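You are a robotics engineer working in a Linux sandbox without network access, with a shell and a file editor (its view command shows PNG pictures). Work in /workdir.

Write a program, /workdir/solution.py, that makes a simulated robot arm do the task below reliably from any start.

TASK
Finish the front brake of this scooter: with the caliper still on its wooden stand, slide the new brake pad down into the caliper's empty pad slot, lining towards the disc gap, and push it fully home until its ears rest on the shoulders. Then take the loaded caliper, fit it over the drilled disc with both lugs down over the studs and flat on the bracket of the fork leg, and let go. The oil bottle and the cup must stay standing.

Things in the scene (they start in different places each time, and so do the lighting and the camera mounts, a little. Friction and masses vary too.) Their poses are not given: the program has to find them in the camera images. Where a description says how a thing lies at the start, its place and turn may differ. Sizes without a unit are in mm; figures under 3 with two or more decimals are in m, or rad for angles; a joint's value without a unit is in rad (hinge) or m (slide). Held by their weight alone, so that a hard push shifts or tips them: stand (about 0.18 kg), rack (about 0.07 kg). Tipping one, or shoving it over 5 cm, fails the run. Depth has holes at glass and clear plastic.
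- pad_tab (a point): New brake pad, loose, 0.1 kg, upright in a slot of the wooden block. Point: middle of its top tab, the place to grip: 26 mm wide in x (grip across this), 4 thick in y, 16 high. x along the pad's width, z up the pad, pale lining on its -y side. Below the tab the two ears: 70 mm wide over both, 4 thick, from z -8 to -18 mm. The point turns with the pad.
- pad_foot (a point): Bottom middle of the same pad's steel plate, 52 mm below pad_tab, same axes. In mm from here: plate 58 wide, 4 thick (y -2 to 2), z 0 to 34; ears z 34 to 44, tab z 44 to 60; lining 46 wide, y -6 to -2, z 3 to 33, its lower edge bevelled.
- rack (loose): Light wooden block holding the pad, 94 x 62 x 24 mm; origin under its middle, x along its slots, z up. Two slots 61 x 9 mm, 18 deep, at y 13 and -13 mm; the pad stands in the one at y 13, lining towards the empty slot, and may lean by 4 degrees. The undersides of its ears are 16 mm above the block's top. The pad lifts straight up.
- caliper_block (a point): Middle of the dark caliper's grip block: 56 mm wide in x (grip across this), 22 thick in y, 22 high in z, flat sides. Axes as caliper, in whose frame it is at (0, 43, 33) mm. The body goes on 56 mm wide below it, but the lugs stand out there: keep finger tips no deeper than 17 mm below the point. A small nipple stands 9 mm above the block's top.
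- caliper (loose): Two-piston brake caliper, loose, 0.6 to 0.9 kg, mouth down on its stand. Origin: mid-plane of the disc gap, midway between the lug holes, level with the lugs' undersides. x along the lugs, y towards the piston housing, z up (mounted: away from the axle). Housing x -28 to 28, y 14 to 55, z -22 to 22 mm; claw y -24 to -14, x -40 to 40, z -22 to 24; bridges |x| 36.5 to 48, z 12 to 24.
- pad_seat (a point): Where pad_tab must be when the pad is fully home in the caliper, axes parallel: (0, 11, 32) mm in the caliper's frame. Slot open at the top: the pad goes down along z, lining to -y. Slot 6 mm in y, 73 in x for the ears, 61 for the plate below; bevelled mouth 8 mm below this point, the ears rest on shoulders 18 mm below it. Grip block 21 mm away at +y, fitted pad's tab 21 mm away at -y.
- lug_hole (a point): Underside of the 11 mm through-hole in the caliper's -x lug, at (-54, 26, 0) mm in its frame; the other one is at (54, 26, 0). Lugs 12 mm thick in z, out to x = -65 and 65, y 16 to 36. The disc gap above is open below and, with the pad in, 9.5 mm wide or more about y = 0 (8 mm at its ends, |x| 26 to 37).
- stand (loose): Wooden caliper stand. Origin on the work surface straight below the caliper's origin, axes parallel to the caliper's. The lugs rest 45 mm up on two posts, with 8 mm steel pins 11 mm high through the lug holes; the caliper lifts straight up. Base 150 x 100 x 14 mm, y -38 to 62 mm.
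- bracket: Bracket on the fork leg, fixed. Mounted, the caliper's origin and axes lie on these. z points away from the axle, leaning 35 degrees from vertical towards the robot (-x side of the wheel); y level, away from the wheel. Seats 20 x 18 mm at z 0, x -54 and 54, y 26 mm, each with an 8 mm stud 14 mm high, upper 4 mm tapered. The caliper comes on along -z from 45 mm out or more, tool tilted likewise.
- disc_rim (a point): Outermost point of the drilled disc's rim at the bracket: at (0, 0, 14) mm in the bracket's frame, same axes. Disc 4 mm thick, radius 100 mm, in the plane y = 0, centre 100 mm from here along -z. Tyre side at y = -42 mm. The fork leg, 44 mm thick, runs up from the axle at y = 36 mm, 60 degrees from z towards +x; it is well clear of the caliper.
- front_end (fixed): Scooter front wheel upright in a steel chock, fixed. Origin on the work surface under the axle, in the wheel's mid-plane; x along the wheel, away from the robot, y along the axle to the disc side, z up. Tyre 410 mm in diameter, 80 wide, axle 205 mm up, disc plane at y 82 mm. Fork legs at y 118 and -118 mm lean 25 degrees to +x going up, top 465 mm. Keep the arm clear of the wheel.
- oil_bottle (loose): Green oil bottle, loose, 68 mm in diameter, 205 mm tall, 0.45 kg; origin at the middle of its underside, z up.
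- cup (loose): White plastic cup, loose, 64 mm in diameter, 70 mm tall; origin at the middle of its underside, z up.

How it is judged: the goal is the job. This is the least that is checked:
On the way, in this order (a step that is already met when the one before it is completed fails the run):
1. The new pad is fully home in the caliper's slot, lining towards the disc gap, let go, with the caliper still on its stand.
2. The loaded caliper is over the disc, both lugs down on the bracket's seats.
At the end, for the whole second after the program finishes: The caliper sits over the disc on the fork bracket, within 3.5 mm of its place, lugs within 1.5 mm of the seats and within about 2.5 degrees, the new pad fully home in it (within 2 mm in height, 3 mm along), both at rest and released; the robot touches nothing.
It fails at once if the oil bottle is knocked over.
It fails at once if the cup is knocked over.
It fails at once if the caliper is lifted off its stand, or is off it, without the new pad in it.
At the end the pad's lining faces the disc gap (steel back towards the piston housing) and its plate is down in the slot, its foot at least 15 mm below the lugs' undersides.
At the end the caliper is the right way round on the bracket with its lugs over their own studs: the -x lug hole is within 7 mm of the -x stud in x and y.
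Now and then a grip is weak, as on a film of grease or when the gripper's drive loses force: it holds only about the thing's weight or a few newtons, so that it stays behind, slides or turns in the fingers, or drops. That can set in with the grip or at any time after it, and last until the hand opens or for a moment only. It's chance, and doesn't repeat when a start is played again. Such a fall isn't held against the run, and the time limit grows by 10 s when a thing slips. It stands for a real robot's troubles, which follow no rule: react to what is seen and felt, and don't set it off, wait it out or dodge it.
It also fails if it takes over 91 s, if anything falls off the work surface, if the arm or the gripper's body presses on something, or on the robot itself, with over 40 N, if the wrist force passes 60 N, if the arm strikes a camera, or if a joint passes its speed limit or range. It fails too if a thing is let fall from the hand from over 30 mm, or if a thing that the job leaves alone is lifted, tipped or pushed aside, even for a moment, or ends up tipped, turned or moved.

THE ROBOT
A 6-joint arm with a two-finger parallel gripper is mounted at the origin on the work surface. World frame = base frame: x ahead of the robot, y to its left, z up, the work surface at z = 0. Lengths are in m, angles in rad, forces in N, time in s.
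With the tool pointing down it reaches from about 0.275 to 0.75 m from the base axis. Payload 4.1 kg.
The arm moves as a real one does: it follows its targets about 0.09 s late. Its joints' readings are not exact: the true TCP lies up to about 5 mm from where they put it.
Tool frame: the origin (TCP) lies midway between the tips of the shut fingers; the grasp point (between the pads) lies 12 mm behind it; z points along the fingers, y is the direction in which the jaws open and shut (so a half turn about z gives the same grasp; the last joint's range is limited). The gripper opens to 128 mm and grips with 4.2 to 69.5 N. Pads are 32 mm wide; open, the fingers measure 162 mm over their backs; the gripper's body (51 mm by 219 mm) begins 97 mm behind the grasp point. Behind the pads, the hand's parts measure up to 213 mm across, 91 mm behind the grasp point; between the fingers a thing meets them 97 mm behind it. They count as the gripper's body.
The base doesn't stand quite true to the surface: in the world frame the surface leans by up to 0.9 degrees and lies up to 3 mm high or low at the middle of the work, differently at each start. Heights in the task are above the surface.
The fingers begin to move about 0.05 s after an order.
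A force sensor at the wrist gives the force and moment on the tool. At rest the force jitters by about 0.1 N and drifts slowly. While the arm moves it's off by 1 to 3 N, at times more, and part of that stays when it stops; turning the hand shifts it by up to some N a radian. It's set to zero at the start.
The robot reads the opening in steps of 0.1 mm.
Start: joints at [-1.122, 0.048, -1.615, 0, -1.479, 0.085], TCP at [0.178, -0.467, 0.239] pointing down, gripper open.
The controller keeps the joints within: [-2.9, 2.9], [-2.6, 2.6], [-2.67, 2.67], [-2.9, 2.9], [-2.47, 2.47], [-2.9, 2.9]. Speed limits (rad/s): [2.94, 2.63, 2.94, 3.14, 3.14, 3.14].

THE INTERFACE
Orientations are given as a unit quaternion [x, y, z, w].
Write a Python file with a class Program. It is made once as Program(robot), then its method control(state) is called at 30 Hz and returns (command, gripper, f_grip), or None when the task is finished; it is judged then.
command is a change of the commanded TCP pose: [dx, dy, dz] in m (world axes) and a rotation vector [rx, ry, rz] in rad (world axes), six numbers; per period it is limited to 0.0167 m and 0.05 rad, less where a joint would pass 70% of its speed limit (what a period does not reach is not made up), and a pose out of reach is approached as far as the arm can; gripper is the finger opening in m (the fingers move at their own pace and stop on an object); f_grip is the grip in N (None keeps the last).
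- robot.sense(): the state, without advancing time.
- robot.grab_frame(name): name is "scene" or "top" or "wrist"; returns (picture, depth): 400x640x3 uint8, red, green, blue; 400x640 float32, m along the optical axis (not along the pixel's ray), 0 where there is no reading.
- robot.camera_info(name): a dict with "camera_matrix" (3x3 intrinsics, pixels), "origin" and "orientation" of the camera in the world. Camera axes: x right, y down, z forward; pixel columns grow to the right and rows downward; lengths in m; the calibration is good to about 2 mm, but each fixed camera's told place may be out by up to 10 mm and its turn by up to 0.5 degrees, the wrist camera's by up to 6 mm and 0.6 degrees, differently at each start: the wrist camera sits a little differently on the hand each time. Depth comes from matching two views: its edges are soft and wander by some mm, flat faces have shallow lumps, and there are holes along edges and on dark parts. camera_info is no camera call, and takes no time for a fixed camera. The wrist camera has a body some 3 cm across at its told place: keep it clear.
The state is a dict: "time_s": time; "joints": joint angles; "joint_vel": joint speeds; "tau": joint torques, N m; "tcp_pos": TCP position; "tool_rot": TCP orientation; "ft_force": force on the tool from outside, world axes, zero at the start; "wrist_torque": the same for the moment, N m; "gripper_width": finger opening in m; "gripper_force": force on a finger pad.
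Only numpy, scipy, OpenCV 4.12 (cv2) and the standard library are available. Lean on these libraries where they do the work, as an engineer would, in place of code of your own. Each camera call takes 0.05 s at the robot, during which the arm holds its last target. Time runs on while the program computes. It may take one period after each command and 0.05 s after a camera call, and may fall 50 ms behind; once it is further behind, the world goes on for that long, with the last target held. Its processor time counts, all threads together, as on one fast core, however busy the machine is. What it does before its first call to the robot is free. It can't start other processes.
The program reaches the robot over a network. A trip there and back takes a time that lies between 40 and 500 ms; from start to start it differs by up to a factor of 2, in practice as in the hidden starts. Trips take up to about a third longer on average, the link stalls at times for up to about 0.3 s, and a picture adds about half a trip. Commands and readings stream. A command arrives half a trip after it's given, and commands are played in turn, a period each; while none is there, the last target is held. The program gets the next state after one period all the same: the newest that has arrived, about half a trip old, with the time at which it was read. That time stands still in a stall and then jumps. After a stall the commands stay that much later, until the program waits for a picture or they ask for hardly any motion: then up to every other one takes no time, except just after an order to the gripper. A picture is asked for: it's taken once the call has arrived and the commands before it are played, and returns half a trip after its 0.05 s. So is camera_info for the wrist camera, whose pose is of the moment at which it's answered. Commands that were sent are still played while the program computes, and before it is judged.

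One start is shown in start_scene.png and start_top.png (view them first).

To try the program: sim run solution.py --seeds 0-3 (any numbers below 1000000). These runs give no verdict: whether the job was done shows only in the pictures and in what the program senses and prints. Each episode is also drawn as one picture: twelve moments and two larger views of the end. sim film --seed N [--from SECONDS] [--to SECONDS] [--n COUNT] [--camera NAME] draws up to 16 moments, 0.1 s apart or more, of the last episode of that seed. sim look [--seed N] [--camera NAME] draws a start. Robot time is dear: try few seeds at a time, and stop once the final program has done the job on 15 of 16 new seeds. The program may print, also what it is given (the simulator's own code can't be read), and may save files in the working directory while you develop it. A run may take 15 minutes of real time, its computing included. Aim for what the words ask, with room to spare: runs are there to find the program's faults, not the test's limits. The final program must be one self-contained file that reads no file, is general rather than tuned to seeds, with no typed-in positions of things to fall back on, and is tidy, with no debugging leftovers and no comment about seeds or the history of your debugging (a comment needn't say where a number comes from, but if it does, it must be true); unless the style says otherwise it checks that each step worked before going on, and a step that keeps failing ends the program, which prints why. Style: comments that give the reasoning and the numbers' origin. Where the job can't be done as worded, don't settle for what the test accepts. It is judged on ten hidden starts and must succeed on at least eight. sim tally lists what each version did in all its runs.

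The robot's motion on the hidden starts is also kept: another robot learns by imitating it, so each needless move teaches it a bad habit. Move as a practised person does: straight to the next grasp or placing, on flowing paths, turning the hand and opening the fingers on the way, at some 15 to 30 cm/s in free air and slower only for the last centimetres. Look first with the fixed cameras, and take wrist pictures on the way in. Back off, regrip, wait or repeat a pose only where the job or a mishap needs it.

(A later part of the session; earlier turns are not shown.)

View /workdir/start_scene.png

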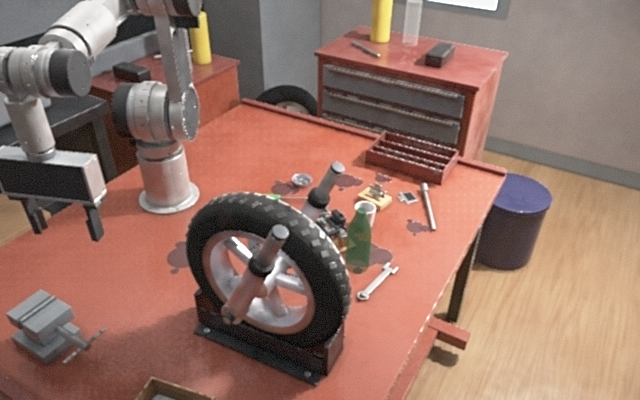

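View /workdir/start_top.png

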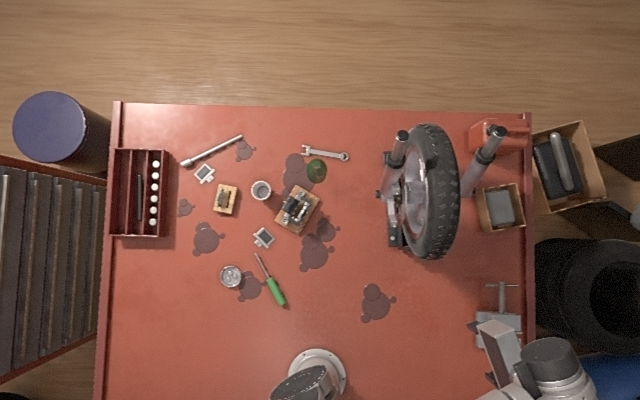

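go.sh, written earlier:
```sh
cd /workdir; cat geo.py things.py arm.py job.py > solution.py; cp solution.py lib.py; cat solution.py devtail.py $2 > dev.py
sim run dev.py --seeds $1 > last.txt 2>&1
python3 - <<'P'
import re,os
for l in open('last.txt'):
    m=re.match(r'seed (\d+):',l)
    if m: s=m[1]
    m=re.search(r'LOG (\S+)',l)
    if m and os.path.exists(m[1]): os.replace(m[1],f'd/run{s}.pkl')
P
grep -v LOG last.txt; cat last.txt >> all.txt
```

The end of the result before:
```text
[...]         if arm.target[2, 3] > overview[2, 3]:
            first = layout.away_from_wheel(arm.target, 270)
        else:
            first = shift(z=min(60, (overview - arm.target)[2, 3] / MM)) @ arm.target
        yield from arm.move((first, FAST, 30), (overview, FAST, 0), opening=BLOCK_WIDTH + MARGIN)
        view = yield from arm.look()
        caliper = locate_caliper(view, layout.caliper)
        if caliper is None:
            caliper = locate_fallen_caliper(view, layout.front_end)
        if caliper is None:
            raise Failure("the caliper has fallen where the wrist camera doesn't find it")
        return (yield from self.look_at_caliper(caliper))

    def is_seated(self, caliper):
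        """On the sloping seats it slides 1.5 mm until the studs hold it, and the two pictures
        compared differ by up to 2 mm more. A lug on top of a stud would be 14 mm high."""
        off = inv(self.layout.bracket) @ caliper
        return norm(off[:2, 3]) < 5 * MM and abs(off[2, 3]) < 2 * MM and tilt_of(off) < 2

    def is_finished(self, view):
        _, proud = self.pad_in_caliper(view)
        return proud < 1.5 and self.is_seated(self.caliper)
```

```bash
cd /workdir && cat arm.py job.py
```

```bash
cd /workdir && cat geo.py things.py | head -c 29000; cat go.sh devtail.py
```

```text


# --------------------------------------------------------------------- motion

PERIOD = 1 / 30
FAST, NEAR = 0.28, 0.09  # m/s in free air, and for the last centimetres to a grip
LEVER = 0.22  # m of path that a radian of turn counts for: 1.3 rad/s at full speed
STIFFNESS = 12 / MM  # N/m with which the arm presses on an obstacle (measured)
WRIST_TURN = 2.8  # rad; the last joint stops at 2.9
TOOL_DOWN = pose(rotvec=(np.pi, 0, 0))


def to_coordinates(T):
    """A tool pose as position, tilt from straight down and yaw, for interpolation.

    The last joint's angle is about the base's bearing minus the yaw, so the yaw is counted
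    from the bearing: any turn then goes the way round that the joint allows.
    """
    axis = np.cross((0, 0, -1), T[:3, 2])
    tilt = unit(axis) * np.arctan2(norm(axis), -T[2, 2])
    level = pose(rotvec=-tilt) @ T
    bearing = np.arctan2(T[1, 3], T[0, 3])
    yaw = (np.arctan2(level[1, 0], level[0, 0]) - bearing + np.pi) % (2 * np.pi) - np.pi
    return np.r_[T[:3, 3], LEVER * tilt[:2], LEVER * (bearing + np.clip(yaw, -WRIST_TURN, WRIST_TURN))]


def from_coordinates(q):
    return pose(q[:3], (*q[3:5] / LEVER, 0)) @ pose(rotvec=(0, 0, q[5] / LEVER)) @ TOOL_DOWN


def between(a, b, share):
    return from_coordinates((1 - share) * to_coordinates(a) + share * to_coordinates(b))


def acceleration(speed):
    """The arm strays about 1 mm from its path per 0.1 m/s^2 (measured). So it may change
    speed briskly only while it is fast and far from things, and eases into every stop."""
    return min(0.04 + 3.5 * speed, 0.6)


def reachable(speed, distance):
    return np.sqrt(speed**2 + 2 * acceleration(speed) * distance)


def plan_path(start, legs, end_speed):
    """Coordinates for each period along legs of (coordinates, speed, corner radius).

    Corners are rounded with Bezier curves and the speed changes gradually, so
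    the hand flows through the waypoints instead of stopping at them.
    """
    corners = [start] + [leg[0] for leg in legs]
    points, limits = [start], [0.0]
    u = np.sin(np.linspace(0, np.pi / 2, 61)[1:, None]) ** 2  # dense at the ends, where it is slow
    for k, (corner, speed, radius) in enumerate(legs):
        before, after = corners[k] - corner, corners[min(k + 2, len(legs))] - corner
        radius = min(radius, norm(points[-1] - corner), 0.6 * norm(after))
        enter, leave = corner + radius * unit(before), corner + radius * unit(after)
        points += list(points[-1] + u * (enter - points[-1]))
        points += list((1 - u) ** 2 * enter + 2 * u * (1 - u) * corner + u**2 * leave)
        limits += [speed] * len(u) + list(np.linspace(speed, legs[min(k + 1, len(legs) - 1)][1], len(u)))
    points, speeds = np.array(points), np.array(limits)
    distinct = np.r_[True, norm(np.diff(points, axis=0), axis=1) > 1e-8]
    points, speeds = points[distinct], speeds[distinct]
    if len(points) < 3:
        return points
    lengths = norm(np.diff(points, axis=0), axis=1)
    bend = 2 * norm(np.diff(unit(np.diff(points, axis=0)), axis=0), axis=1) / (lengths[1:] + lengths[:-1])
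    speeds[1:-1] = np.minimum(speeds[1:-1], np.sqrt(acceleration(NEAR) / (bend + 1e-9)))
    speeds[-1] = end_speed
    for k in range(len(lengths)):  # setting off may be twice as brisk as arriving
        speeds[k + 1] = min(speeds[k + 1], reachable(speeds[k], 2 * lengths[k]))
    for k in reversed(range(len(lengths))):
        speeds[k] = min(speeds[k], reachable(speeds[k + 1], lengths[k]))
    times = np.r_[0, np.cumsum(2 * lengths / (speeds[1:] + speeds[:-1]))]
    ticks = np.linspace(0, times[-1], int(np.ceil(times[-1] / PERIOD)) + 1)[1:]
    return np.column_stack([np.interp(ticks, times, column) for column in points.T])


class Arm:
    """Moves, grips and wrist pictures, as generators that yield one command a period."""

    def __init__(self, robot, state):
        self.robot, self.state = robot, state
        self.history = deque([state], maxlen=30)
        self.command = self.tool  # the sum of all commands sent
        self.sag = np.zeros(6)  # command minus reading at rest, in path coordinates
        self.last_held = self.tool  # where the fingers last shut on a thing, or lost it
        self.reaction = 0.7  # s from a touch until the arm answers; look() measures it
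        self.opening, self.grip, self.held_width = state["gripper_width"], None, None
        info = robot.camera_info("wrist")
        self.matrix = info["camera_matrix"]
        told = inv(self.tool) @ from_quat(info["origin"], info["orientation"])
        self.mount = calibrate_mount(View(*robot.grab_frame("wrist"), self.matrix, told), self.opening)

    def update(self, state):
        if state["time_s"] > self.state["time_s"]:
            self.history.append(state)
        self.state = state

    @property
    def tool(self):
        """The tool's pose as last read."""
        return from_quat(self.state["tcp_pos"], self.state["tool_rot"])

    @property
    def target(self):
        """Where the tool will come to rest once the commands sent are played."""
        return from_coordinates(to_coordinates(self.command) - self.sag)

    @property
    def holding(self):
        return self.held_width is not None

    def recent(self, key, count):
        return np.array([state[key] for state in list(self.history)[-count:]])

    def force(self, count):
        return self.recent("ft_force", count).mean(0)

    def step(self, q=None):
        """The command that takes the tool to coordinates q, or holds it where it is."""
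        goal = self.command if q is None else from_coordinates(q + self.sag)
        change = np.r_[goal[:3, 3] - self.command[:3, 3], rotvec_of(goal @ inv(self.command))]
        self.command = goal
        return change, self.opening, self.grip

    def hold(self, seconds):
        for _ in range(round(seconds / PERIOD)):
            yield self.step()

    def path(self, legs, end_speed=0.0):
        legs = [(to_coordinates(T), speed, radius * MM) for T, speed, radius in legs]
        return plan_path(to_coordinates(self.target), legs, end_speed)

    def move(self, *legs, opening=None):
        """Follow legs of (tool pose, speed, corner radius in mm); brake if the load is lost.

        The fingers go to `opening` (mm) on the way, once they are 5 mm clear of the start.
        """
        path = self.path(legs)
        for k, q in enumerate(path):
            if opening and (norm(q - path[0]) > 5 * MM or k == len(path) - 1):
                self.opening = opening * MM
            yield self.step(q)
            if self.lost_grip():
                for tick in k + np.cumsum(np.linspace(0.9, 0.1, 9)):
                    yield self.step(np.array([np.interp(tick, np.arange(len(path)), c) for c in path.T]))
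                self.report_loss()
            if self.holding and self.is_weak() and norm((self.target - self.last_held)[:3, 3]) < 10 * MM:
                # Still on its pins or in its slot: put it back rather than carry it off weakly.
                self.held_width = None
                yield from self.move((self.last_held, NEAR, 0))
                raise Mishap("the grip lost its force")

    def is_weak(self):
        """A sound grip reads within 1 N of its order; weak ones read about half or less."""
        return self.state["gripper_force"] < 0.7 * self.grip

    def report_loss(self):
        self.opening, self.held_width = self.held_width + 10 * MM, None
        self.last_held = self.tool
        raise Mishap("it slipped out of the fingers")

    def lost_grip(self):
        """The fingers close in on the place of a thing that has left them."""
        return self.holding and self.state["gripper_width"] < self.held_width - 4 * MM

    def look(self):
        """A wrist picture, taken once the arm (0.09 s late) has caught up."""
        yield from self.hold(0.17)
        asked = self.state["time_s"]
        picture, depth = self.robot.grab_frame("wrist")
        self.update(self.robot.sense())
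        trip = (self.state["time_s"] - asked - 0.05) / 1.5  # a picture takes 1.5 trips and 0.05 s
        self.reaction = np.clip(trip + 0.15, 0.3, self.reaction)  # plus arm lag and force averaging
        self.sag = to_coordinates(self.command) - to_coordinates(self.tool)
        view = View(picture, depth, self.matrix, self.tool @ self.mount)
        view.blockers.append((hand_shape(self.state["gripper_width"]), self.tool))
        return view

    def close(self, grip, width):
        """Shut the fingers with `grip` N on a thing that should be `width` mm wide."""
        self.opening, self.grip, self.last_held = 0.0, grip, self.target
        for _ in range(60):
            yield self.step()
            widths = self.recent("gripper_width", 3) / MM
            if np.ptp(widths) < 0.15 and widths[-1] < width + 3:
                break
        if abs(widths[-1] - width) > 3:
            raise Mishap(f"the fingers stopped at {widths[-1]:.1f} mm instead of {width}")
        if self.is_weak():
            raise Mishap(f"the fingers press with only {self.state['gripper_force']:.0f} N")
        self.held_width = self.state["gripper_width"]

    def release(self, width):
        """Open 10 mm wider than a thing `width` mm wide, and wait until it is free."""
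        self.opening, self.held_width = (width + 10) * MM, None
        for _ in range(90):
            if self.state["gripper_width"] > (width + 1) * MM:
                return
            yield self.step()
        raise Failure("the fingers don't open")

    def insert(self, seat, grip, stages, push):
        """Lower a held thing along -z of `seat` until that pushes back with `push` N.

        `grip` is the tool's pose in the thing's frame, `stages` are (height in mm, speed down
        to it). From there on, up to 6 mm past the seat, it creeps, so that the late reaction
        adds only about 16 N. The push is then taken off again, or the opening fingers would drag
        things along. Returns the height in mm at which the thing stopped.
        """
        free, up = self.force(1), seat[:3, 2]
        stages = [*stages, (-6, self.feeling_speed(16))]
        legs = [(seat @ shift(z=height) @ grip, speed, 0 if k else 12) for k, (height, speed) in enumerate(stages)]
        give = np.zeros(6)
        for q in self.path(legs):
            yield self.step(q + give)
            force = self.force(2) - free
            if force @ up > push or norm(force) > 2 * push or self.lost_grip():
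                break
            # Give way to bevels and tapers; the sensor's own error in motion is up to 3 N.
            side = force - (force @ up) * up
            give[:3] += unit(side) * max(norm(side) - 3, 0) / STIFFNESS * PERIOD / (2 * self.reaction)
        stop = to_coordinates(pose(0.7 * MM * up) @ self.tool)
        height = (inv(seat) @ self.tool @ inv(grip))[2, 3] / MM
        for q in np.linspace(to_coordinates(self.target), stop, 4)[1:]:
            yield self.step(q)
        if self.lost_grip():
            self.report_loss()
        yield from self.hold(0.1)
        return height

    def feeling_speed(self, extra_force):
        """The speed at which a touch grows by `extra_force` N before the arm stops."""
        return extra_force / STIFFNESS / self.reaction


# -------------------------------------------------------------------- the job

ATTEMPTS = 4  # per step; more would not fit into the time allowed
TAB_WIDTH, BLOCK_WIDTH = 26, 56  # mm
MARGIN = 20  # mm by which the fingers open wider than what they go for
PAD_FORCE = 30  # N: ample for 0.1 kg, and a pad that jams slides in the fingers
CALIPER_FORCE = 65  # N: its weight hangs to one side of the block and twists the grip

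# Jaws across a thing's x, camera on its -y side: from there it sees the lining of the held
# pad, and the claw, bridges and lugs of the held caliper.
GRIP_AXES = turn(z=-90) @ TOOL_DOWN


def pad_grip(lean):
    """The tool in the pad's frame, leaning `lean` degrees towards +y.

    The tips stay 4 mm above the ears. In the caliper the 32 mm fingers have 40 mm between
    the fitted pad's tab and the block; leaning, they are set back and up to stay centred.
    """
    return shift(0, -lean / 8, -4 + lean / 10) @ turn(x=-lean) @ GRIP_AXES


def caliper_grip(lean):
    """The tool in the caliper's frame: tips 15 mm past the block's middle (17 are allowed)."""
    return BLOCK_IN_CALIPER @ turn(x=-lean) @ shift(z=-15) @ GRIP_AXES


def tilt_of(T):
    """Degrees by which a frame's z is off the vertical line."""
    return np.arccos(min(abs(T[2, 2]), 1)) / DEG


def raised(thing, height):
    """A thing lifted by `height` mm: along its pins or studs, or straight up if it has toppled."""
    return thing @ shift(z=height) if thing[2, 2] > np.cos(45 * DEG) else shift(z=height) @ thing


class Program:
    def __init__(self, robot):
        self.robot, self.steps, self.arm, self.layout = robot, None, None, None
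        self.grip = None  # the tool's pose in the frame of the thing held last
        self.pad_at_slot = False  # whether the pad has been brought down to the caliper
        self.caliper = None  # its pose as the last picture showed it; None once it is disturbed
        self.taken_from = None  # where the caliper was gripped, until it has been sought there

    def control(self, state):
        try:
            if self.steps is None:
                self.steps = self.job(state)
            else:
                self.arm.update(state)
            return next(self.steps, None)
        except Failure as reason:
            print(f"Giving up: {reason}.")
            return None

    def job(self, state):
        info = self.robot.camera_info("top")
        camera = from_quat(info["origin"], info["orientation"])
        top = View(*self.robot.grab_frame("top"), info["camera_matrix"], camera)
        self.layout = Layout(top, state["tcp_pos"])
        self.arm = Arm(self.robot, self.robot.sense())
        yield from self.attempt("fitting the pad", self.fit_pad)
        yield from self.attempt("mounting the caliper", self.mount_caliper)
        print("Done: the caliper is on the bracket, with the new pad home in it.")

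    def attempt(self, name, step):
        """Each step carries on from wherever a mishap has left things."""
        for _ in range(ATTEMPTS):
            try:
                return (yield from step())
            except Mishap as reason:
                print(f"Mishap at {self.arm.state['time_s']:.1f} s while {name}: {reason}.")
        raise Failure(f"{name} went wrong {ATTEMPTS} times")

    def choose_grip(self, thing, grip_at, most_lean):
        """The most upright grip that keeps the hand 15 mm clear of things on its way down.

        The stand can be so near the wheel that the gripper's long body or the camera would
        come down on the fork. The jaws are flat, so the hand may lean away about their axis.
        """
        grips = [grip for grip in map(grip_at, range(0, most_lean + 1, 4))
                 if (thing @ grip)[2, 2] < -np.cos(55 * DEG)]
        best, best_worth = None, -np.inf
        for grip in sorted(grips, key=lambda grip: tilt_of(thing @ grip)):
            free = min(self.layout.clearance(raised(thing, h) @ grip) for h in (0, 40, 80)) / MM
            # A degree moves the body by 2 mm; it is worth it if 0.5 mm of that is room gained.
            worth = min(free, 15) - 0.5 * tilt_of(thing @ grip)
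            if free > -4 and worth > best_worth:  # the rough poses may be 4 mm too gloomy
                best, best_worth = grip, worth
            if free > 15:
                break
        if best is None:
            raise Failure("the hand can't get at the caliper where it lies")
        return best

    # The pad

    def fit_pad(self):
        arm = self.arm
        if not arm.holding and not self.pad_at_slot:
            pad = yield from self.look_at_rack()
            yield from self.take_pad(pad)
        if arm.holding:
            yield from self.insert_pad()
        yield from arm.release(TAB_WIDTH)
        # This picture, on the way to the grip block, also serves for taking the caliper.
        view = yield from self.look_at_caliper(self.layout.caliper)
        pad, proud = self.pad_in_caliper(view)
        if proud > 1.5:
            yield from self.take_pad(pad)
            raise Mishap(f"it stands {proud:.1f} mm proud")

    def look_at_rack(self):
        """Stop 6 cm above the tab, set back so that the fingers don't hide it; find the pad."""
        arm, layout = self.arm, self.layout
        yield from arm.release(TAB_WIDTH)
        above = layout.rack @ PAD_IN_RACK @ shift(0, 8, 60) @ GRIP_AXES
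        legs = [(above, FAST, 0)]
        if (inv(layout.front_end) @ arm.target)[1, 3] < 0:
            legs.insert(0, (layout.past_wheel(between(arm.target, above, 0.2)), FAST, 120))
        yield from arm.move(*legs, opening=TAB_WIDTH + MARGIN)

        view = yield from arm.look()
        surface = Surface(view)
        rack = locate_standing(view, "rack", RACK, surface.under(layout.rack))
        rack = view.rank(RACK, np.array([rack, rack @ turn(z=180)]))[0]  # too fine for the top camera
        layout.correct(layout.rack, rack, surface)
        layout.rack = rack
        pad = locate_pad(view, PAD, rack @ PAD_IN_RACK, [0], slack_mm=(1.5, 3, 0.2), lean_deg=2)
        if pad is None:
            raise Mishap("the pad doesn't stand in its rack")
        return pad

    def take_pad(self, pad):
        # Leaning by more than 20 degrees, the fingers would not fit beside the grip block.
        self.grip = self.choose_grip(self.layout.caliper @ PAD_IN_CALIPER, pad_grip, 20)
        yield from self.arm.move((raised(pad, 30) @ self.grip, FAST, 15), (pad @ self.grip, NEAR, 0),
                                 opening=TAB_WIDTH + MARGIN)
        yield from self.arm.close(PAD_FORCE, TAB_WIDTH)

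    def insert_pad(self):
        arm, layout = self.arm, self.layout
        # 85 mm above its seat the pad's foot is 110 mm up, over the nipple (98) and the cup (70).
        above = layout.caliper @ PAD_IN_CALIPER @ shift(0, 8, 85) @ self.grip
        pad = arm.target @ inv(self.grip)
        climb = (above - arm.target)[2, 3] / MM
        out, top = raised(pad, min(climb, 22)) @ self.grip, shift(z=climb) @ arm.target
        detour = [(via, FAST, 80) for via in layout.around_bottle(top, above)]
        yield from arm.move((out, NEAR, 3), (top, FAST, 50), *detour, (above, FAST, 0))

        view = yield from arm.look()
        # Seen from the camera, lower and further forward look alike; only lower is likely.
        pad = locate_pad(view, HELD_PAD, arm.tool @ inv(self.grip), [0, -4, -8],
                         slack_mm=(0.2, 0.3, 2), lean_deg=2)
        if pad is None:
            raise Mishap("the wrist camera doesn't show the pad in the fingers")
        self.grip = inv(pad) @ arm.tool
        view.blockers.append((PAD, pad))
        surface = Surface(view)
        caliper = locate_standing(view, "caliper", CALIPER, surface.under(layout.caliper) @ CALIPER_ON_STAND)
        layout.correct(layout.caliper, caliper, surface)
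        layout.caliper, self.pad_at_slot = caliper, True

        # The foot meets the slot's mouth 44 mm above the seat: feel the way through that.
        stages = [(62, FAST), (45.5, NEAR), (38, arm.feeling_speed(40)), (1.5, 0.028)]
        height = yield from arm.insert(caliper @ PAD_IN_CALIPER, self.grip, stages, push=6)
        # Within 10 mm the ears are in the slot and it is safe to let go: the pad may just have
        # slid down in the fingers, and the next picture tells.
        if height > 10:
            raise Mishap(f"it stuck {height:.0f} mm above its seat")

    def pad_in_caliper(self, view):
        """The new pad's pose in the picture, and by how many mm it stands above its seat."""
        seat = self.caliper @ PAD_IN_CALIPER
        view.blockers.append((CALIPER, self.caliper))
        pad = locate_pad(view, PAD, seat, [0, 5, 10], slack_mm=(1, 1, 3), lean_deg=1)
        if pad is None:
            pad = locate_pad(view, PAD, seat, range(15, 45, 5), slack_mm=(1, 3, 3), lean_deg=3)
        if pad is None:
            self.caliper = None
            raise Mishap("the wrist camera doesn't show the pad in its slot")
        return pad, (inv(seat) @ pad)[2, 3] / MM

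    # The caliper

    def mount_caliper(self):
        arm = self.arm
        if not arm.holding:
            if self.caliper is None:
                view = yield from self.find_caliper_again()
                if self.is_finished(view):
                    return
            yield from self.take_caliper()
        yield from self.seat_caliper()
        yield from arm.release(BLOCK_WIDTH)
        view = yield from self.look_at_bracket()
        if self.caliper is None or not self.is_finished(view):
            raise Mishap("it doesn't sit on the bracket with the pad home")

    def look_at_caliper(self, guess, short=40):
        """Stop `short` mm before the grip (40 is just above the nipple); find the caliper."""
        arm = self.arm
        above = raised(guess, short) @ self.choose_grip(guess, caliper_grip, 48)
        legs = [(above, FAST, 0)]
        climb = (above - arm.target)[2, 3] / MM
        if climb > 10:  # out from beside the block first
            legs.insert(0, (shift(z=climb - 6) @ arm.target, NEAR, 15))
        yield from arm.move(*legs, opening=BLOCK_WIDTH + MARGIN)
        view = yield from arm.look()
        self.caliper = locate_caliper(view, guess)
        if self.caliper is None:
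            raise Mishap("the wrist camera doesn't show the caliper")
        return view

    def take_caliper(self):
        caliper = self.taken_from = self.caliper
        self.caliper = None
        self.grip = self.choose_grip(caliper, caliper_grip, 48)
        yield from self.arm.move((raised(caliper, 32) @ self.grip, NEAR, 6), (caliper @ self.grip, NEAR, 0))
        yield from self.arm.close(CALIPER_FORCE, BLOCK_WIDTH)

    def seat_caliper(self):
        arm, layout = self.arm, self.layout
        # 55 mm out the caliper clears disc and studs; 80 mm to the side, where it comes from
        # anyway, the camera sees the seats past it.
        beside = layout.bracket @ shift(0, 80, 55) @ caliper_grip(0)
        caliper = arm.target @ inv(self.grip)
        if self.at_bracket():
            depth = 55 - (inv(layout.bracket) @ caliper)[2, 3] / MM
            legs = [(pose(max(depth, 0) * MM * layout.bracket[:3, 2]) @ arm.target, NEAR, 12)]
        else:
            off_pins = raised(caliper, 35) @ self.grip
            legs = [(off_pins, NEAR, 15), (self.climb_point(off_pins, beside), FAST, 100)]
        yield from arm.move(*legs, (beside, FAST, 0))

        view = yield from arm.look()
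        view.blockers.append((CALIPER, self.held_caliper(view)))
        layout.bracket = locate_bracket(view, layout.bracket)

        # The disc enters the gap 36 mm out, with 2 mm or more to spare on each side. The studs'
        # tips meet the lugs 14 mm out: feel the way from there.
        stages = [(55, FAST), (15.5, 0.03), (1, arm.feeling_speed(34))]
        # Aim a little downhill, where it will slide to anyway once let go.
        height = yield from arm.insert(layout.bracket @ shift(x=-0.6), self.grip, stages, push=9)
        if abs(height) > 2:  # stuck, or it has moved in the fingers since the picture
            view = yield from arm.look()
            if not self.is_seated(self.held_caliper(view)):
                raise Mishap(f"it stopped {height:.0f} mm above the seats")

    def held_caliper(self, view):
        caliper = locate_caliper(view, self.arm.tool @ inv(self.grip))
        if caliper is None:
            raise Mishap("the wrist camera doesn't show the caliper in the fingers")
        self.grip = inv(caliper) @ self.arm.tool
        return caliper

    def climb_point(self, low, high):
        """Waypoint between the work surface and the bracket: the height is gained or lost
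        well to the side of the axle nut, which reaches 15 cm from the wheel's mid-plane."""
        via = self.layout.away_from_wheel(between(low, high, 0.25), 270)
        via[2, 3] = high[2, 3] - 40 * MM
        return via

    def at_bracket(self):
        return norm((inv(self.layout.bracket @ caliper_grip(0)) @ self.arm.target)[:3, 3]) < 0.11

    def look_at_bracket(self):
        """Draw the open hand back along the studs, to 7 cm from the grip, and look."""
        arm, bracket = self.arm, self.layout.bracket
        back = 70 * MM - (inv(bracket) @ arm.target)[2, 3] + caliper_grip(0)[2, 3]
        yield from arm.move((pose(back * bracket[:3, 2]) @ arm.target, FAST, 0), opening=BLOCK_WIDTH + MARGIN)
        view = yield from arm.look()
        self.caliper = locate_caliper(view, bracket)
        return view

    def find_caliper_again(self):
        """After a slip it may be on the bracket, back on its stand, or on the work surface."""
        arm, layout = self.arm, self.layout
        yield from arm.release(BLOCK_WIDTH)
        place, self.taken_from = self.taken_from, None
        if self.at_bracket():
            view = yield from self.look_at_bracket()
            if self.caliper is not None:
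                return view
        elif place is not None and norm((arm.last_held - place @ self.grip)[:3, 3]) < 0.08:
            # It stayed behind. Stop higher than usual, as it may stand on top of the pins.
            return (yield from self.look_at_caliper(place, short=70))
        # Look down on where it was lost: finger tips higher than the bottle, and 10 cm to the
        # side, which puts that place in the middle of what the hand leaves of the picture.
        overview = layout.front_end
        overview[:3, 3] = *arm.last_held[:2, 3], 0.26
        overview = layout.away_from_wheel(overview @ shift(y=100) @ GRIP_AXES, 270)
        if arm.target[2, 3] > overview[2, 3]:
            first = layout.away_from_wheel(arm.target, 270)
        else:
            first = shift(z=min(60, (overview - arm.target)[2, 3] / MM)) @ arm.target
        yield from arm.move((first, FAST, 30), (overview, FAST, 0), opening=BLOCK_WIDTH + MARGIN)
        view = yield from arm.look()
        caliper = locate_caliper(view, layout.caliper)
        if caliper is None:
            caliper = locate_fallen_caliper(view, layout.front_end)
        if caliper is None:
            raise Failure("the caliper has fallen where the wrist camera doesn't find it")
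        return (yield from self.look_at_caliper(caliper))

    def is_seated(self, caliper):
        """On the sloping seats it slides 1.5 mm until the studs hold it, and the two pictures
        compared differ by up to 2 mm more. A lug on top of a stud would be 14 mm high."""
        off = inv(self.layout.bracket) @ caliper
        return norm(off[:2, 3]) < 5 * MM and abs(off[2, 3]) < 2 * MM and tilt_of(off) < 2

    def is_finished(self, view):
        _, proud = self.pad_in_caliper(view)
        return proud < 1.5 and self.is_seated(self.caliper)
```

```text
"""Finish a scooter's front brake: new pad into the caliper, caliper onto the fork.

Both fits have 1 to 1.5 mm of play, while cameras and joint readings are out by 5 to 20 mm.
So the top camera only aims the hand. Just before each fit one wrist picture shows both the
held part and its place; models of the two are fitted to it, and the errors they share drop
out of the short move that remains. The wrist force tells when a part is home, and the next
picture confirms it.
"""

from collections import deque

import cv2
import numpy as np
from numpy.linalg import inv, norm
from scipy.spatial.transform import Rotation

MM = 1e-3
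DEG = np.pi / 180
cv2.setNumThreads(1)  # all threads' time counts, so more of them gain nothing


# ---------------------------------------------------------------- poses (4x4)

def pose(position=(0, 0, 0), rotvec=(0, 0, 0)):
    T = np.eye(4)
    T[:3, :3] = Rotation.from_rotvec(rotvec).as_matrix()
    T[:3, 3] = position
    return T


def shift(x=0, y=0, z=0):
    """A translation given in mm."""
    return pose(np.array([x, y, z]) * MM)


def turn(x=0, y=0, z=0):
    """A rotation given in degrees: about x first, then y, then z."""
    return pose(rotvec=Rotation.from_euler("xyz", (x, y, z), degrees=True).as_rotvec())


def from_quat(position, quat):
    return pose(position, Rotation.from_quat(quat).as_rotvec())


def rotvec_of(T):
    return Rotation.from_matrix(T[:3, :3]).as_rotvec()


def apply(T, points):
    return np.asarray(points) @ T[:3, :3].T + T[:3, 3]


def unit(v):
    return v / (np.linalg.norm(v, axis=-1, keepdims=True) + 1e-12)


# --------------------------------------------------------------------- shapes

class Shape:
    """What a camera can see of a rigid thing. Built in mm, kept in m.

    Edges are matched in the colour picture, which is sharp. Faces are matched in
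    depth, away from their rims, since depth edges wander. Boxes hide what is behind.
    """

    EDGE_STEP = 3.0  # mm; about three pixels at the wrist camera's working distance

    def __init__(self):
        self.edges = np.empty((0, 6))  # point, tangent
        self.faces = np.empty((0, 6))  # point, outward normal
        self.boxes = np.empty((0, 2, 3))
        self.rods = []

    def add_faces(self, points, normals):
        normals = np.broadcast_to(normals, points.shape)
        rows = np.concatenate([points * MM, normals], -1).reshape(-1, 6)
        self.faces = np.vstack([self.faces, rows])

    def box(self, x, y, z, step=4.0, margin=2.5):
        """A solid box; with step=None it only hides things."""
        limits = np.sort(np.array([x, y, z], float))
        self.boxes = np.concatenate([self.boxes, limits.T[None] * MM])
        if step is None:
            return
        inner = [spaced(lo + margin, hi - margin, step) for lo, hi in limits]
        for axis in range(3):
            for side, sign in enumerate((-1, 1)):
                ticks = list(inner)
                ticks[axis] = [limits[axis, side]]
                self.add_faces(grid(*ticks), sign * np.eye(3)[axis])

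    def line(self, *corners):
        corners = np.array(corners, float)
        for a, b in zip(corners, corners[1:]):
            along = unit(b - a)
            points = a + spaced(0.8, norm(b - a) - 0.8, self.EDGE_STEP)[:, None] * along
            rows = np.hstack([points * MM, np.tile(along, (len(points), 1))])
            self.edges = np.vstack([self.edges, rows])

    def rectangle(self, x, y, z):
        self.line(*[(x[i], y[j], z) for i, j in ((0, 0), (1, 0), (1, 1), (0, 1), (0, 0))])

    def circle(self, centre, axis, radius, facing=None):
        """A round edge; with `facing`, only the part within 60 degrees of that way."""
        out = spokes(axis, int(2 * np.pi * radius / self.EDGE_STEP))
        if facing is not None:
            out = out[out @ facing > 0.5]
        rows = np.hstack([(centre + radius * out) * MM, np.cross(axis, out)])
        self.edges = np.vstack([self.edges, rows])

    def rod(self, a, b, radius, step=5.0):
        """A cylinder: its outline depends on the viewpoint, see edges_from."""
        a, b = np.array(a, float), np.array(b, float)
        axis, length = unit(b - a), norm(b - a)
        line = a + spaced(1, length - 1, step)[:, None] * axis
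        self.rods.append((line * MM, axis, radius * MM))
        out = spokes(axis, int(2 * np.pi * radius / step))
        # Depth is smoothed, which flattens a rod by about 0.5 mm (measured on the fork leg).
        self.add_faces(line[:, None] + (radius - 0.5) * out, out)

    def edges_from(self, eye):
        edges = [self.edges]
        for line, axis, radius in self.rods:
            side = np.cross(axis, eye - line[0])
            sine = radius / norm(side)
            side = unit(side)
            for sign in (-1, 1):
                out = sine * np.cross(side, axis) + sign * np.sqrt(max(1 - sine**2, 0)) * side
                edges.append(np.hstack([line + radius * out, np.tile(axis, (len(line), 1))]))
        return np.vstack(edges)

    def hides(self, eye, points, grow):
        """Which points lie behind one of the boxes, each grown by `grow` (slab test)."""
        if not len(self.boxes):
            return np.zeros(len(points), bool)
        slope = 1 / (points - eye + 1e-12)[:, None]
        t0 = (self.boxes[:, 0] - grow - eye) * slope
        t1 = (self.boxes[:, 1] + grow - eye) * slope
        enter, leave = np.minimum(t0, t1).max(-1), np.maximum(t0, t1).min(-1)
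        return ((enter < leave) & (enter < 1) & (leave > 0)).any(1)

    def distance(self, points):
        """From the boxes to the nearest of the points; negative if one is inside."""
        out = np.maximum(self.boxes[:, 0] - points[:, None], points[:, None] - self.boxes[:, 1])
        return (norm(np.maximum(out, 0), axis=-1) + np.minimum(out.max(-1), 0)).min()


def spaced(lo, hi, step):
    """Middles of equal parts of [lo, hi], each about `step` long."""
    count = int(np.ceil((hi - lo) / step)) if hi > lo else 0
    return lo + (np.arange(count) + 0.5) * (hi - lo) / max(count, 1)


def grid(*ticks):
    return np.stack(np.meshgrid(*ticks, indexing="ij"), -1).reshape(-1, len(ticks))


def thinned(rows, count):
    return rows[np.linspace(0, len(rows) - 1, min(count, len(rows))).astype(int)]


def spokes(axis, count):
    """Unit vectors spread evenly around an axis."""
    u = unit(np.cross(axis, np.eye(3)[np.argmin(np.abs(axis))]))
    angle = np.linspace(0, 2 * np.pi, count, endpoint=False)[:, None]
    return np.cos(angle) * u + np.sin(angle) * np.cross(axis, u)


# --------------------------------------------------------------------- vision

class View:
    """One picture with its camera's pose, and the means to find shapes in it."""

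    def __init__(self, picture, depth, matrix, camera):
        self.picture = picture
        # The slight blur takes out the halo that the camera's sharpening leaves.
        self.smooth = cv2.GaussianBlur(picture.astype(np.float32), (0, 0), 0.6)
        # Edge strength across columns and across rows, capped so that glints don't rule.
        self.slopes = [np.sqrt(np.minimum(cv2.transform(np.abs(cv2.Sobel(self.smooth, -1, dx, 1 - dx)),
                                                        np.ones((1, 3)) / 24) / 40, 1)) for dx in (1, 0)]
        self.depth, self.matrix, self.camera = depth, matrix, camera
        self.blockers = []  # (shape, pose) of things known to be in the way

    def project(self, points):
        """Pixels of points given in camera axes."""
        return points[..., :2] / points[..., 2:] * np.diag(self.matrix)[:2] + self.matrix[:2, 2]

    def sample(self, image, pixels):
        """Nearest-pixel values; zero outside the picture."""
        u, v = np.rint(pixels[..., 0]).astype(int), np.rint(pixels[..., 1]).astype(int)
        rows, cols = self.depth.shape
        inside = (u >= 0) & (u < cols) & (v >= 0) & (v < rows)
        return image[v * inside, u * inside] * inside

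    def cloud(self, stride=1):
        """World point of each pixel, NaN where there is no depth."""
        rows, cols = self.depth.shape
        v, u = np.mgrid[:rows:stride, :cols:stride]
        depth = self.depth[::stride, ::stride]
        rays = np.stack([u, v, np.ones_like(u)], -1) @ inv(self.matrix).T
        return apply(self.camera, rays * np.where(depth > 0, depth, np.nan)[..., None])

    def visible(self, shape, T, rows):
        """Those rows (point first) of the shape that nothing known hides."""
        eye, points = self.camera[:3, 3], rows[:, :3]
        hidden = shape.hides(apply(inv(T), eye), points, -0.2 * MM)
        for other, at in self.blockers:
            if other is not shape:
                hidden |= other.hides(apply(inv(at), eye), apply(inv(at) @ T, points), 1.5 * MM)
        pixels = self.project(apply(inv(self.camera) @ T, points))
        hidden |= ((pixels < 4) | (pixels > np.array(self.depth.shape[::-1]) - 5)).any(1)
        return rows[~hidden]

    def visible_faces(self, shape, T):
        """Depth is poor on faces seen at a grazing angle, so those are left out too."""
        eye = apply(inv(T), self.camera[:3, 3])
        facing = (unit(eye - shape.faces[:, :3]) * shape.faces[:, 3:]).sum(1)
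        return self.visible(shape, T, shape.faces[facing > 0.5])

    def edge_misses(self, edges, C, reach):
        """Per edge point: pixels to the likeliest picture edge across it, that edge's
        strength (0 to 1), and the pixels it moves per metre along the shape's axes."""
        points = apply(C, edges[:, :3])
        pixels = self.project(points)
        along = unit(self.project(points + 1e-4 * edges[:, 3:] @ C[:3, :3].T) - pixels)
        across = along[:, ::-1] * [-1, 1]
        half = int(4 * reach + 3)
        steps = np.arange(-half, half + 1) * 0.5
        profile = 0
        for slide in (-1, 0, 1):  # averaging along the edge quietens grain and noise
            at = (pixels + slide * along)[:, None] + steps[:, None] * across[:, None]
            profile = profile + cv2.remap(self.smooth, at.astype(np.float32), None,
                                          cv2.INTER_LINEAR, borderMode=cv2.BORDER_REPLICATE) / 3
        slope = norm(profile[:, 2:] - profile[:, :-2], axis=-1)
        left, mid, right, steps = slope[:, :-2], slope[:, 1:-1], slope[:, 2:], steps[2:-2]
        peaks = mid * ((mid >= left) & (mid > right))
        best = np.argmax(np.sqrt(peaks) * np.exp(-0.5 * (steps / reach) ** 2), 1)
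        pick = np.arange(len(edges)), best
        bend = np.minimum(left[pick] - 2 * mid[pick] + right[pick], -1e-6)
        miss = steps[best] + np.clip(0.25 * (left[pick] - right[pick]) / bend, -0.25, 0.25)
        strength = np.clip((peaks[pick] - 4) / 20, 0, 1)  # plain faces: up to 4 levels a pixel
        pull = np.c_[across, -(across * points[:, :2]).sum(1) / points[:, 2]]
        return miss, strength, (pull * self.matrix[0, 0] / points[:, 2:]) @ C[:3, :3]

    def face_misses(self, faces, C):
        """Per face point: metres along its normal to the measured surface, and whether
        there is a reading."""
        points = apply(C, faces[:, :3])
        depth = self.sample(self.depth, self.project(points))
        gap = points * (depth / points[:, 2] - 1)[:, None]
        return (gap * (faces[:, 3:] @ C[:3, :3].T)).sum(1), depth > 0

    def rank(self, shape, poses):
        """Many poses sorted by how well they explain the depth, best first.

        A face point scores if it is met, costs if the camera sees through it, and is
        neutral if something is in front, so no test for hidden points is needed.
        """
        faces, scores = thinned(shape.faces, 400), []
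        for C in np.array_split(inv(self.camera) @ poses, len(poses) // 200 + 1):
            axes = C[:, :3, :3].transpose(0, 2, 1)
            points = faces[:, :3] @ axes + C[:, None, :3, 3]
            facing = np.maximum(-(faces[:, 3:] @ axes @ unit(C[:, :3, 3])[..., None])[..., 0], 0)
            depth = self.sample(self.depth, self.project(points))
            gap = (depth - points[..., 2]) / (10 * MM)
            scores.append((facing * np.maximum(1 - np.abs(gap), -1.0 * (gap > 0))).sum(1))
        return poses[np.argsort(-np.concatenate(scores))]

    def search(self, shape, guess, span_mm, step_mm, turns_deg, edges=True, plane=np.eye(4)):
        """The best pose on a grid of shifts and turns in the x-y plane of `plane`, a
        rotation in the shape's frame. It keeps the fit off wrong ones of parallel edges.
        """
        ticks = np.arange(-span_mm, span_mm + step_mm / 2, step_mm)
        shifts = apply(plane, grid(ticks, ticks, [0]))
        faces = thinned(self.visible_faces(shape, guess), 250)
        lines = shape.edges_from(apply(inv(guess), self.camera[:3, 3]))
        lines = thinned(self.visible(shape, guess, lines), 250)
        best, best_score = guess, 0.0
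        for angle in turns_deg:
            T = guess @ plane @ turn(z=angle) @ inv(plane)
            C = inv(self.camera) @ T
            moves = (shifts * MM @ C[:3, :3].T)[:, None]
            points = apply(C, faces[:, :3]) + moves
            gap = self.sample(self.depth, self.project(points)) - points[..., 2]
            score = np.maximum(1 - np.abs(gap) / (15 * MM), 0).sum(1) / max(len(faces), 1)
            if edges and len(lines):
                points = apply(C, lines[:, :3])
                along = self.project(points + 1e-4 * lines[:, 3:] @ C[:3, :3].T) - self.project(points)
                upright = np.abs(along[:, 1]) > np.abs(along[:, 0])
                for slopes, group in zip(self.slopes, (upright, ~upright)):
                    found = self.sample(slopes, self.project(points[group] + moves))
                    score += 2 * found.sum(1) / len(lines)
            if score.max() > best_score:
                best, best_score = T @ shift(*shifts[score.argmax()]), score.max()
        return best

    def fit(self, shape, guess, slack_mm, slack_deg, reaches=(4, 3, 2, 1.5, 1, 1), edges=True):
        """Refine a pose by robust Gauss-Newton, searching ever closer (`reaches`, pixels).

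        The slacks say how far the guess may be out along and about the shape's axes.
        Returns the pose and the share of the visible features that agree with it.
        """
        prior = 1 / np.r_[np.ones(3) * slack_mm * MM, np.ones(3) * slack_deg * DEG] ** 2
        T, agree = guess, 0.0
        pixel = norm(T[:3, 3] - self.camera[:3, 3]) / self.matrix[0, 0]
        for reach in reaches:
            lines = shape.edges_from(apply(inv(T), self.camera[:3, 3])) if edges else shape.edges[:0]
            lines, faces = self.visible(shape, T, lines), self.visible_faces(shape, T)
            if len(lines if edges else faces) < 8:
                return T, 0.0
            for _ in range(2):
                C = inv(self.camera) @ T
                miss, valid = self.face_misses(faces, C)
                agree = np.mean(np.abs(miss[valid]) < 5 * MM) if valid.any() else 1.0
                # Depth lumps are shared by neighbouring points, hence their low weight.
< truncated lines 316-341 >
...back), (-103, 0), step=None)
        hand.line((15.5, s * (half + 17.6), -80), (15.5, back, 0), (15.5, joint, 0))
        hand.line((14.4, joint, 0), (14.4, face, 0))
        hand.line((14.4, joint, -57.8), (14.4, face, -57.8))
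        hand.line((-14.4, face, 0), (-14.4, face, -45))
        hand.add_faces(grid([-8, 6, 8, 10, 12], [face + s * 5, face + s * 6.5], [-57.8]), (0, 0, -1))
    hand.box((-25.3, 25.3), (-109, 109), (-150, -116), step=7, margin=9)
    hand.line((25.3, -half, -116), (25.3, half, -116))
    return hand


def pad_shape(face_step):
    """The new pad, in the frame of pad_tab."""
    pad = Shape()
    pad.box((-13, 13), (-2, 2), (-8, 8), face_step, margin=1.5)  # tab
    pad.box((-35, 35), (-2, 2), (-18, -8), face_step, margin=1.5)  # ears
    pad.box((-29, 29), (-2, 2), (-52, -18), step=None)  # plate
    pad.box((-23, 23), (-6, -2), (-49, -19), step=None)  # lining; its bevel starts near z -47
    pad.rectangle((-13, 13), (-2, 2), 8)
    for s in (-1, 1):
        pad.line((s * 13, -2, -8), (s * 35, -2, -8), (s * 35, 2, -8), (s * 13, 2, -8))
        pad.line((s * 35, -2, -8), (s * 35, -2, -18), (s * 29, -2, -18), (s * 29, -2, -52),
                 (s * 23, -2, -52))
    pad.line((-23, -6, -19), (23, -6, -19), (23, -6, -47), (-23, -6, -47), (-23, -6, -19))
    return pad


def add_surface_around(shape, x, y, z):
    """Bare work surface 12 mm outside a footprint: it makes depth tell size and turn."""
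    ring = Shape()
    ring.rectangle(np.add(x, (-12, 12)), np.add(y, (-12, 12)), z)
    shape.add_faces(ring.edges[:, :3] / MM, (0, 0, 1))


def rack_shape():
    """The rack; the pad in it and the empty slot tell its front from its back."""
    rack = Shape()
    rack.box((-47, 47), (-31, -17.5), (0, 24), step=5)
    rack.box((-47, 47), (-8.5, 31), (0, 24), step=5)
    rack.box((-35, 35), (9, 19), (24, 50), step=3)
    rack.box((-13, 13), (11, 19), (50, 66), step=None)
    rack.rectangle((-47.4, 47.4), (-31.4, 31.4), 24)  # the pale wood blooms a little in the picture
    rack.rectangle((-30.5, 30.5), (-17.5, -8.5), 24)
    add_surface_around(rack, (-47, 47), (-31, 31), 0)
    return rack


def caliper_shape():
    caliper = Shape()
    caliper.box((-28, 28), (14, 50.4), (-22, 22))  # housing: measured, only its
    caliper.box((-26, 26), (50.4, 55), (-17, 8))  # piston covers reach y 55
    caliper.box((-28, 28), (32, 54), (22, 44), margin=4)  # grip block, rounded edges
    caliper.box((-40, 40), (-24, -14), (-22, 24))  # claw
    caliper.box((-13, 13), (-12, -8), (0, 40), step=None)  # tab of the fitted pad
    for s in (-1, 1):
        caliper.box((s * 36.5, s * 48), (-24, 20), (12, 24))  # bridge; its end at y 20 is measured
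        caliper.box((s * 28, s * 65), (16, 36), (0, 12))  # lug
        caliper.line((0, -24, 24), (s * 48, -24, 24), (s * 48, 20, 24), (s * 36.5, 20, 24),
                     (s * 36.5, -14, 24), (s * 26, -14, 24))
        caliper.line((s * 48, 16, 12), (s * 65, 16, 12), (s * 65, 36, 12), (s * 28, 36, 12))
        caliper.circle((s * 54, 26, 12), (0, 0, 1), 5.5)
    return caliper


def stand_shape():
    """The caliper together with the base of its stand, in the caliper's frame."""
    stand = caliper_shape()
    stand.box((-75, 75), (-38, 62), (-45, -31), step=8)
    stand.rectangle((-75, 75), (-38, 62), -31)
    add_surface_around(stand, (-75, 75), (-38, 62), -45)
    return stand


AXLE = np.array([0, 0, -86.0])  # in the bracket's frame, mm
LEG = np.array([np.sin(60 * DEG), 0, np.cos(60 * DEG)])


def fork_shape():
    """Seats, disc and fork leg, in the bracket's frame.

    The seats are bright metal in front of bright metal. The disc's rim, the leg's outline
    and its dark collar hold the fit where the seats' edges are faint.
    """
    fork, foot = Shape(), AXLE + (0, 36, 0)
    for x in (-54, 54):
        flat = (x - 9, x + 9), (17.8, 34.2)  # measured: the seat without its rounded rim
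        fork.box(*flat, (-35, 0), step=None)
        fork.rectangle(*flat, 0)
        fork.box((x - 4, x + 4), (22, 30), (0, 12), step=None)  # stud
        fork.add_faces((x, 26, 0) + 7 * spokes((0, 0, 1), 20), (0, 0, 1))
    fork.rod(foot + 25 * LEG, foot + 160 * LEG, 22)
    fork.rod(foot + 195 * LEG, foot + 265 * LEG, 15)  # upper tube, measured
    for along in (166, 186.7):  # the collar's ends, measured
        fork.circle(foot + along * LEG, LEG, 24.5, facing=np.cross(LEG, (0, 1, 0)))
    for y in (-2, 2):
        fork.circle(AXLE + (0, y, 0), (0, 1, 0), 100, facing=(0, 0, 1))
    return fork


def wheel_shape():
    """Tyre (its section is measured) and fork legs, in the bracket's frame."""
    wheel, out = Shape(), spokes((0, 1, 0), 120)
    for y, radius, slope in ((5, 203, 0), (16, 202, 12), (27, 196, 40), (35, 188, 55), (40, 165, 90)):
        for s in (-1, 1):
            wheel.add_faces(AXLE + (0, s * y - 82, 0) + radius * out,
                            np.cos(slope * DEG) * out + (0, s * np.sin(slope * DEG), 0))
    for y in (36, -200):
        foot = AXLE + (0, y, 0)
        wheel.rod(foot + 25 * LEG, foot + 160 * LEG, 22, step=9)
        wheel.rod(foot + 195 * LEG, foot + 265 * LEG, 15, step=9)
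    return wheel


def front_end_points():
    """Points all over the front end for clearance checks, in the bracket's frame."""
    rest = Shape()
    rest.rod(AXLE, AXLE + (0, 58, 0), 24)  # the leg's foot, measured
    rest.rod(AXLE + (0, 58, 0), AXLE + (0, 73, 0), 13)  # axle nut, measured
    rest.box((-64, -44), (17, 35), (-35, 14), step=6)  # the seat that stands free, with its stud
    return np.vstack([rest.faces, WHEEL.faces, FORK.edges])[:, :3]


def bottle_points():
    bottle = Shape()
    bottle.rod((0, 0, 0), (0, 0, 150), 34, step=8)
    bottle.rod((0, 0, 150), (0, 0, 205), 22, step=8)  # it narrows to a neck; estimated from pictures
    return bottle.faces[:, :3]


def hand_bulk():
    """What may run into things above the fingers, in the tool frame."""
    bulk = Shape()
    bulk.box((-26, 26), (-110, 110), (-190, -103), step=None)  # the gripper's body
    bulk.box((48, 92), (-4, 40), (-214, -170), step=None)  # the camera, with its mount's error
    bulk.box((-42, 42), (-42, 42), (-340, -190), step=None)  # flange and wrist joint,
    bulk.box((-90, 90), (-55, 55), (-445, -340), step=None)  # estimated from pictures
    return bulk


PAD = pad_shape(face_step=2)
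HELD_PAD = pad_shape(face_step=None)  # in free air its depth blurs into the far background
RACK, CALIPER, STAND = rack_shape(), caliper_shape(), stand_shape()
FORK, WHEEL, HAND_BULK = fork_shape(), wheel_shape(), hand_bulk()
FRONT_END, BOTTLE = front_end_points(), bottle_points()

# Plate and lining (8 mm) nearly fill the slot at y 13, so the plate's middle is near y 14.5.
PAD_IN_RACK = shift(0, 14.5, 24 + 16 + 18)
PAD_IN_CALIPER = shift(0, 11, 32)
BLOCK_IN_CALIPER = shift(0, 43, 33)
CALIPER_ON_STAND = shift(z=45)
BRACKET_ON_FRONT_END = shift(0, 82, 205) @ turn(y=-35) @ shift(z=86)


class Failure(Exception):
    """A step that can't be completed; the message says why."""


class Mishap(Exception):
    """An attempt that went wrong in a way that another attempt may mend."""


# ------------------------------------------------------------- finding things

class Surface:
    """The work surface as one picture shows it: a large plane gives tilt and height far
    better than the small things standing on it do."""

    def __init__(self, view):
        points = view.cloud(stride=5).reshape(-1, 3)
        points = points[(np.abs(points[:, 2]) < 25 * MM) & (norm(points[:, :2], axis=1) < 0.85)]
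        for _ in range(5):
            terms = np.c_[points[:, :2], np.ones(len(points))]
            self.plane = np.linalg.lstsq(terms, points[:, 2], rcond=None)[0]
            heights = self.height(points)
            points = points[np.abs(heights) < 2.5 * heights.std()]

    def height(self, points):
        return points[..., 2] - points[..., :2] @ self.plane[:2] - self.plane[2]

    def frame(self, xy, yaw):
        """The frame of a thing standing on the surface."""
        a, b, c = self.plane
        return pose((*xy, a * xy[0] + b * xy[1] + c), (b, -a, 0)) @ pose(rotvec=(0, 0, yaw))

    def under(self, T):
        return self.frame(T[:2, 3], np.arctan2(T[1, 0], T[0, 0]))


def blobs(mask, least_pixels):
    count, labels, stats, _ = cv2.connectedComponentsWithStats(
        cv2.morphologyEx(mask.astype(np.uint8), cv2.MORPH_CLOSE, np.ones((3, 3))))
    return [mask & (labels == k) for k in range(1, count) if stats[k, cv2.CC_STAT_AREA] >= least_pixels]


def footprint(points):
    """Middle, yaw of the long side (pointing away from the robot), length and width."""
    middle, sides, angle = cv2.minAreaRect(points[:, :2].astype(np.float32))
    yaw = angle * DEG + (sides[1] > sides[0]) * np.pi / 2
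    return np.array(middle), (yaw + np.pi / 2) % np.pi - np.pi / 2, max(sides), min(sides)


class Layout:
    """Rough poses from the top camera: good to 2 cm, enough to aim the wrist camera."""

    def __init__(self, view, tcp):
        self.view, self.surface, self.points = view, Surface(view), view.cloud()
        self.height = self.surface.height(self.points)
        xy = self.points[..., :2]
        # Keep to what is within reach and is not the arm, which lies over the line base-TCP.
        on_arm = np.clip(xy @ tcp[:2] / (tcp[:2] @ tcp[:2]), 0, 1)[..., None] * tcp[:2]
        self.height[(norm(xy - on_arm, axis=-1) < 0.17) | (norm(xy, axis=-1) > 0.95)] = np.nan

        # Largest first, each taken out once found: neighbours run together in this picture.
        self.bracket = self.find("wheel", WHEEL, BRACKET_ON_FRONT_END,
                                 above=340, top=(380, 440), length=(240, 360), swing=5)
        tall = cv2.dilate((self.height > 130 * MM).astype(np.uint8), np.ones((5, 5)))
        self.height[tall > 0] = np.nan
        self.take_out(self.front_end, 240, 100)
        self.caliper = self.find("caliper", STAND, CALIPER_ON_STAND,
                                 above=35, top=(60, 115), length=(80, 170), swing=180)
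        self.take_out(self.caliper @ shift(y=12), 83, 58)
        self.rack = self.find("rack", RACK, np.eye(4), above=13, top=(20, 65), length=(70, 125), swing=20)
        self.bottle = self.find_bottle()

    def take_out(self, middle, half_x, half_y):
        inside = np.abs(apply(inv(middle), self.points)[..., :2]) < np.array([half_x, half_y]) * MM
        self.height[inside.all(-1)] = np.nan

    def find(self, name, shape, on_surface, above, top, length, swing):
        """Best match among the blobs standing out `above` the surface whose top and length
        (all mm) are in range, trying turns up to `swing` degrees from the blob's long side."""
        best, best_score = None, 0.4
        for blob in blobs(self.height > above * MM, 100):
            middle, yaw, long_side, _ = footprint(self.points[blob])
            if not (length[0] < long_side / MM < length[1]
                    and top[0] < np.percentile(self.height[blob], 95) / MM < top[1]):
                continue
            T = self.surface.frame(middle, yaw) @ on_surface
            T = self.view.search(shape, T, 24, 6, np.arange(-swing, swing + 1, min(swing, 10)), edges=False)
            about_vertical = 0.1 + 10 * np.abs(on_surface[2, :3])
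            T, _ = self.view.fit(shape, T, 20, about_vertical, (3, 2, 1.5), edges=False)
            if len(shape.edges):
                T = self.view.search(shape, T, 9, 1.5, np.arange(-10, 11, 2))
            miss, valid = self.view.face_misses(self.view.visible_faces(shape, T), inv(self.view.camera) @ T)
            score = np.mean(np.abs(miss[valid]) < 8 * MM)  # twice this camera's depth noise
            if score > best_score:
                best, best_score = T, score
        if best is None:
            raise Failure(f"the top camera doesn't show the {name}")
        return best

    def find_bottle(self):
        """The clear bottle is a green hole in the depth; returns its x, y, or None."""
        # It is 20 pixels wide; the holes along depth edges are much narrower.
        wide = cv2.morphologyEx((self.view.depth == 0).astype(np.uint8), cv2.MORPH_OPEN, np.ones((11, 11)))
        redness = cv2.cvtColor(self.view.picture, cv2.COLOR_RGB2Lab)[..., 1]
        holes = blobs(wide > 0, 250)
        if not holes:
            return None
        v, u = np.nonzero(min(holes, key=lambda hole: np.percentile(redness[hole], 10)))
        eye = self.view.camera[:3, 3]
        ray = self.view.camera[:3, :3] @ inv(self.view.cd /workdir; cat geo.py things.py arm.py job.py > solution.py; cp solution.py lib.py; cat solution.py devtail.py $2 > dev.py
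sim run dev.py --seeds $1 > last.txt 2>&1
python3 - <<'P'
import re,os
for l in open('last.txt'):
    m=re.match(r'seed (\d+):',l)
    if m: s=m[1]
    m=re.search(r'LOG (\S+)',l)
    if m and os.path.exists(m[1]): os.replace(m[1],f'd/run{s}.pkl')
P
grep -v LOG last.txt; cat last.txt >> all.txt


import pickle as _pk
_LOG=dict(states=[],fits=[],views=[])
_fit=View.fit
def _logfit(self,shape,guess,*a,**k):
    T,ag=_fit(self,shape,guess,*a,**k)
    name=[n for n,x in globals().items() if x is shape]
    if k.get('edges',True) or self.camera[2,3]>1: _LOG['fits'].append((self._id,name[0] if name else 'hand',T,ag))
    return T,ag
View.fit=_logfit
_vi=View.__init__
def _vinit(self,*a):
    _vi(self,*a); self._id=len(_LOG['views']); _LOG['views'].append((a,_S[0].arm.state if _S[0].arm else None))
View.__init__=_vinit
_S=[None]; _P=Program
class Program(_P):
    def control(self,state):
        _S[0]=self
        try: out=_P.control(self,state)
        except Exception:
            import traceback; print(traceback.format_exc()); out=None
        if self.arm: _LOG['states'].append((state,self.arm.target,self.arm.opening))
        if out is None or len(_LOG['states'])%60==0:
            fn='d/r%05d.pkl'%(int(self.robot.camera_info('top')['origin'][0]*1e8)%100000)
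            if len(_LOG['states'])<=60: print('LOG',fn)
            with open(fn,'wb' if len(_LOG['states'])<=60 else 'ab') as f:
                n=getattr(self,'_n',{k:0 for k in _LOG}); _pk.dump({k:_LOG[k][n[k]:] for k in _LOG},f); self._n={k:len(_LOG[k]) for k in _LOG}
        return out
def fmt(T): return np.r_[T[:3,3]*1e3,rotvec_of(T)/DEG].round(1).tolist()
_ins=Arm.insert
def _insert(self,seat,grip,*a,**k):
    h=yield from _ins(self,seat,grip,*a,**k); print('  t %.1f stop height %.1f'%(self.state['time_s'],h),'grip',fmt(grip@inv(GRIP_AXES))); return h
Arm.insert=_insert
_pic=_P.pad_in_caliper
def _pad_in(self,view):
    r=_pic(self,view); o=inv(self.layout.bracket)@self.caliper
    print('  proud %.1f'%r[1], 'caliper on bracket %s'%fmt(o) if norm(o[:3,3])<.1 else '')
    if norm(o[:3,3])<.1:
        B={}
        for i,n,T,ag in _LOG['fits']:
            if i: B[i,n]=max(B.get((i,n),0),ag)
        print('  agree',' '.join('%s%d:%.2f'%(n[:3],i,a) for (i,n),a in B.items()))
    return r
_P.pad_in_caliper=_pad_in
```

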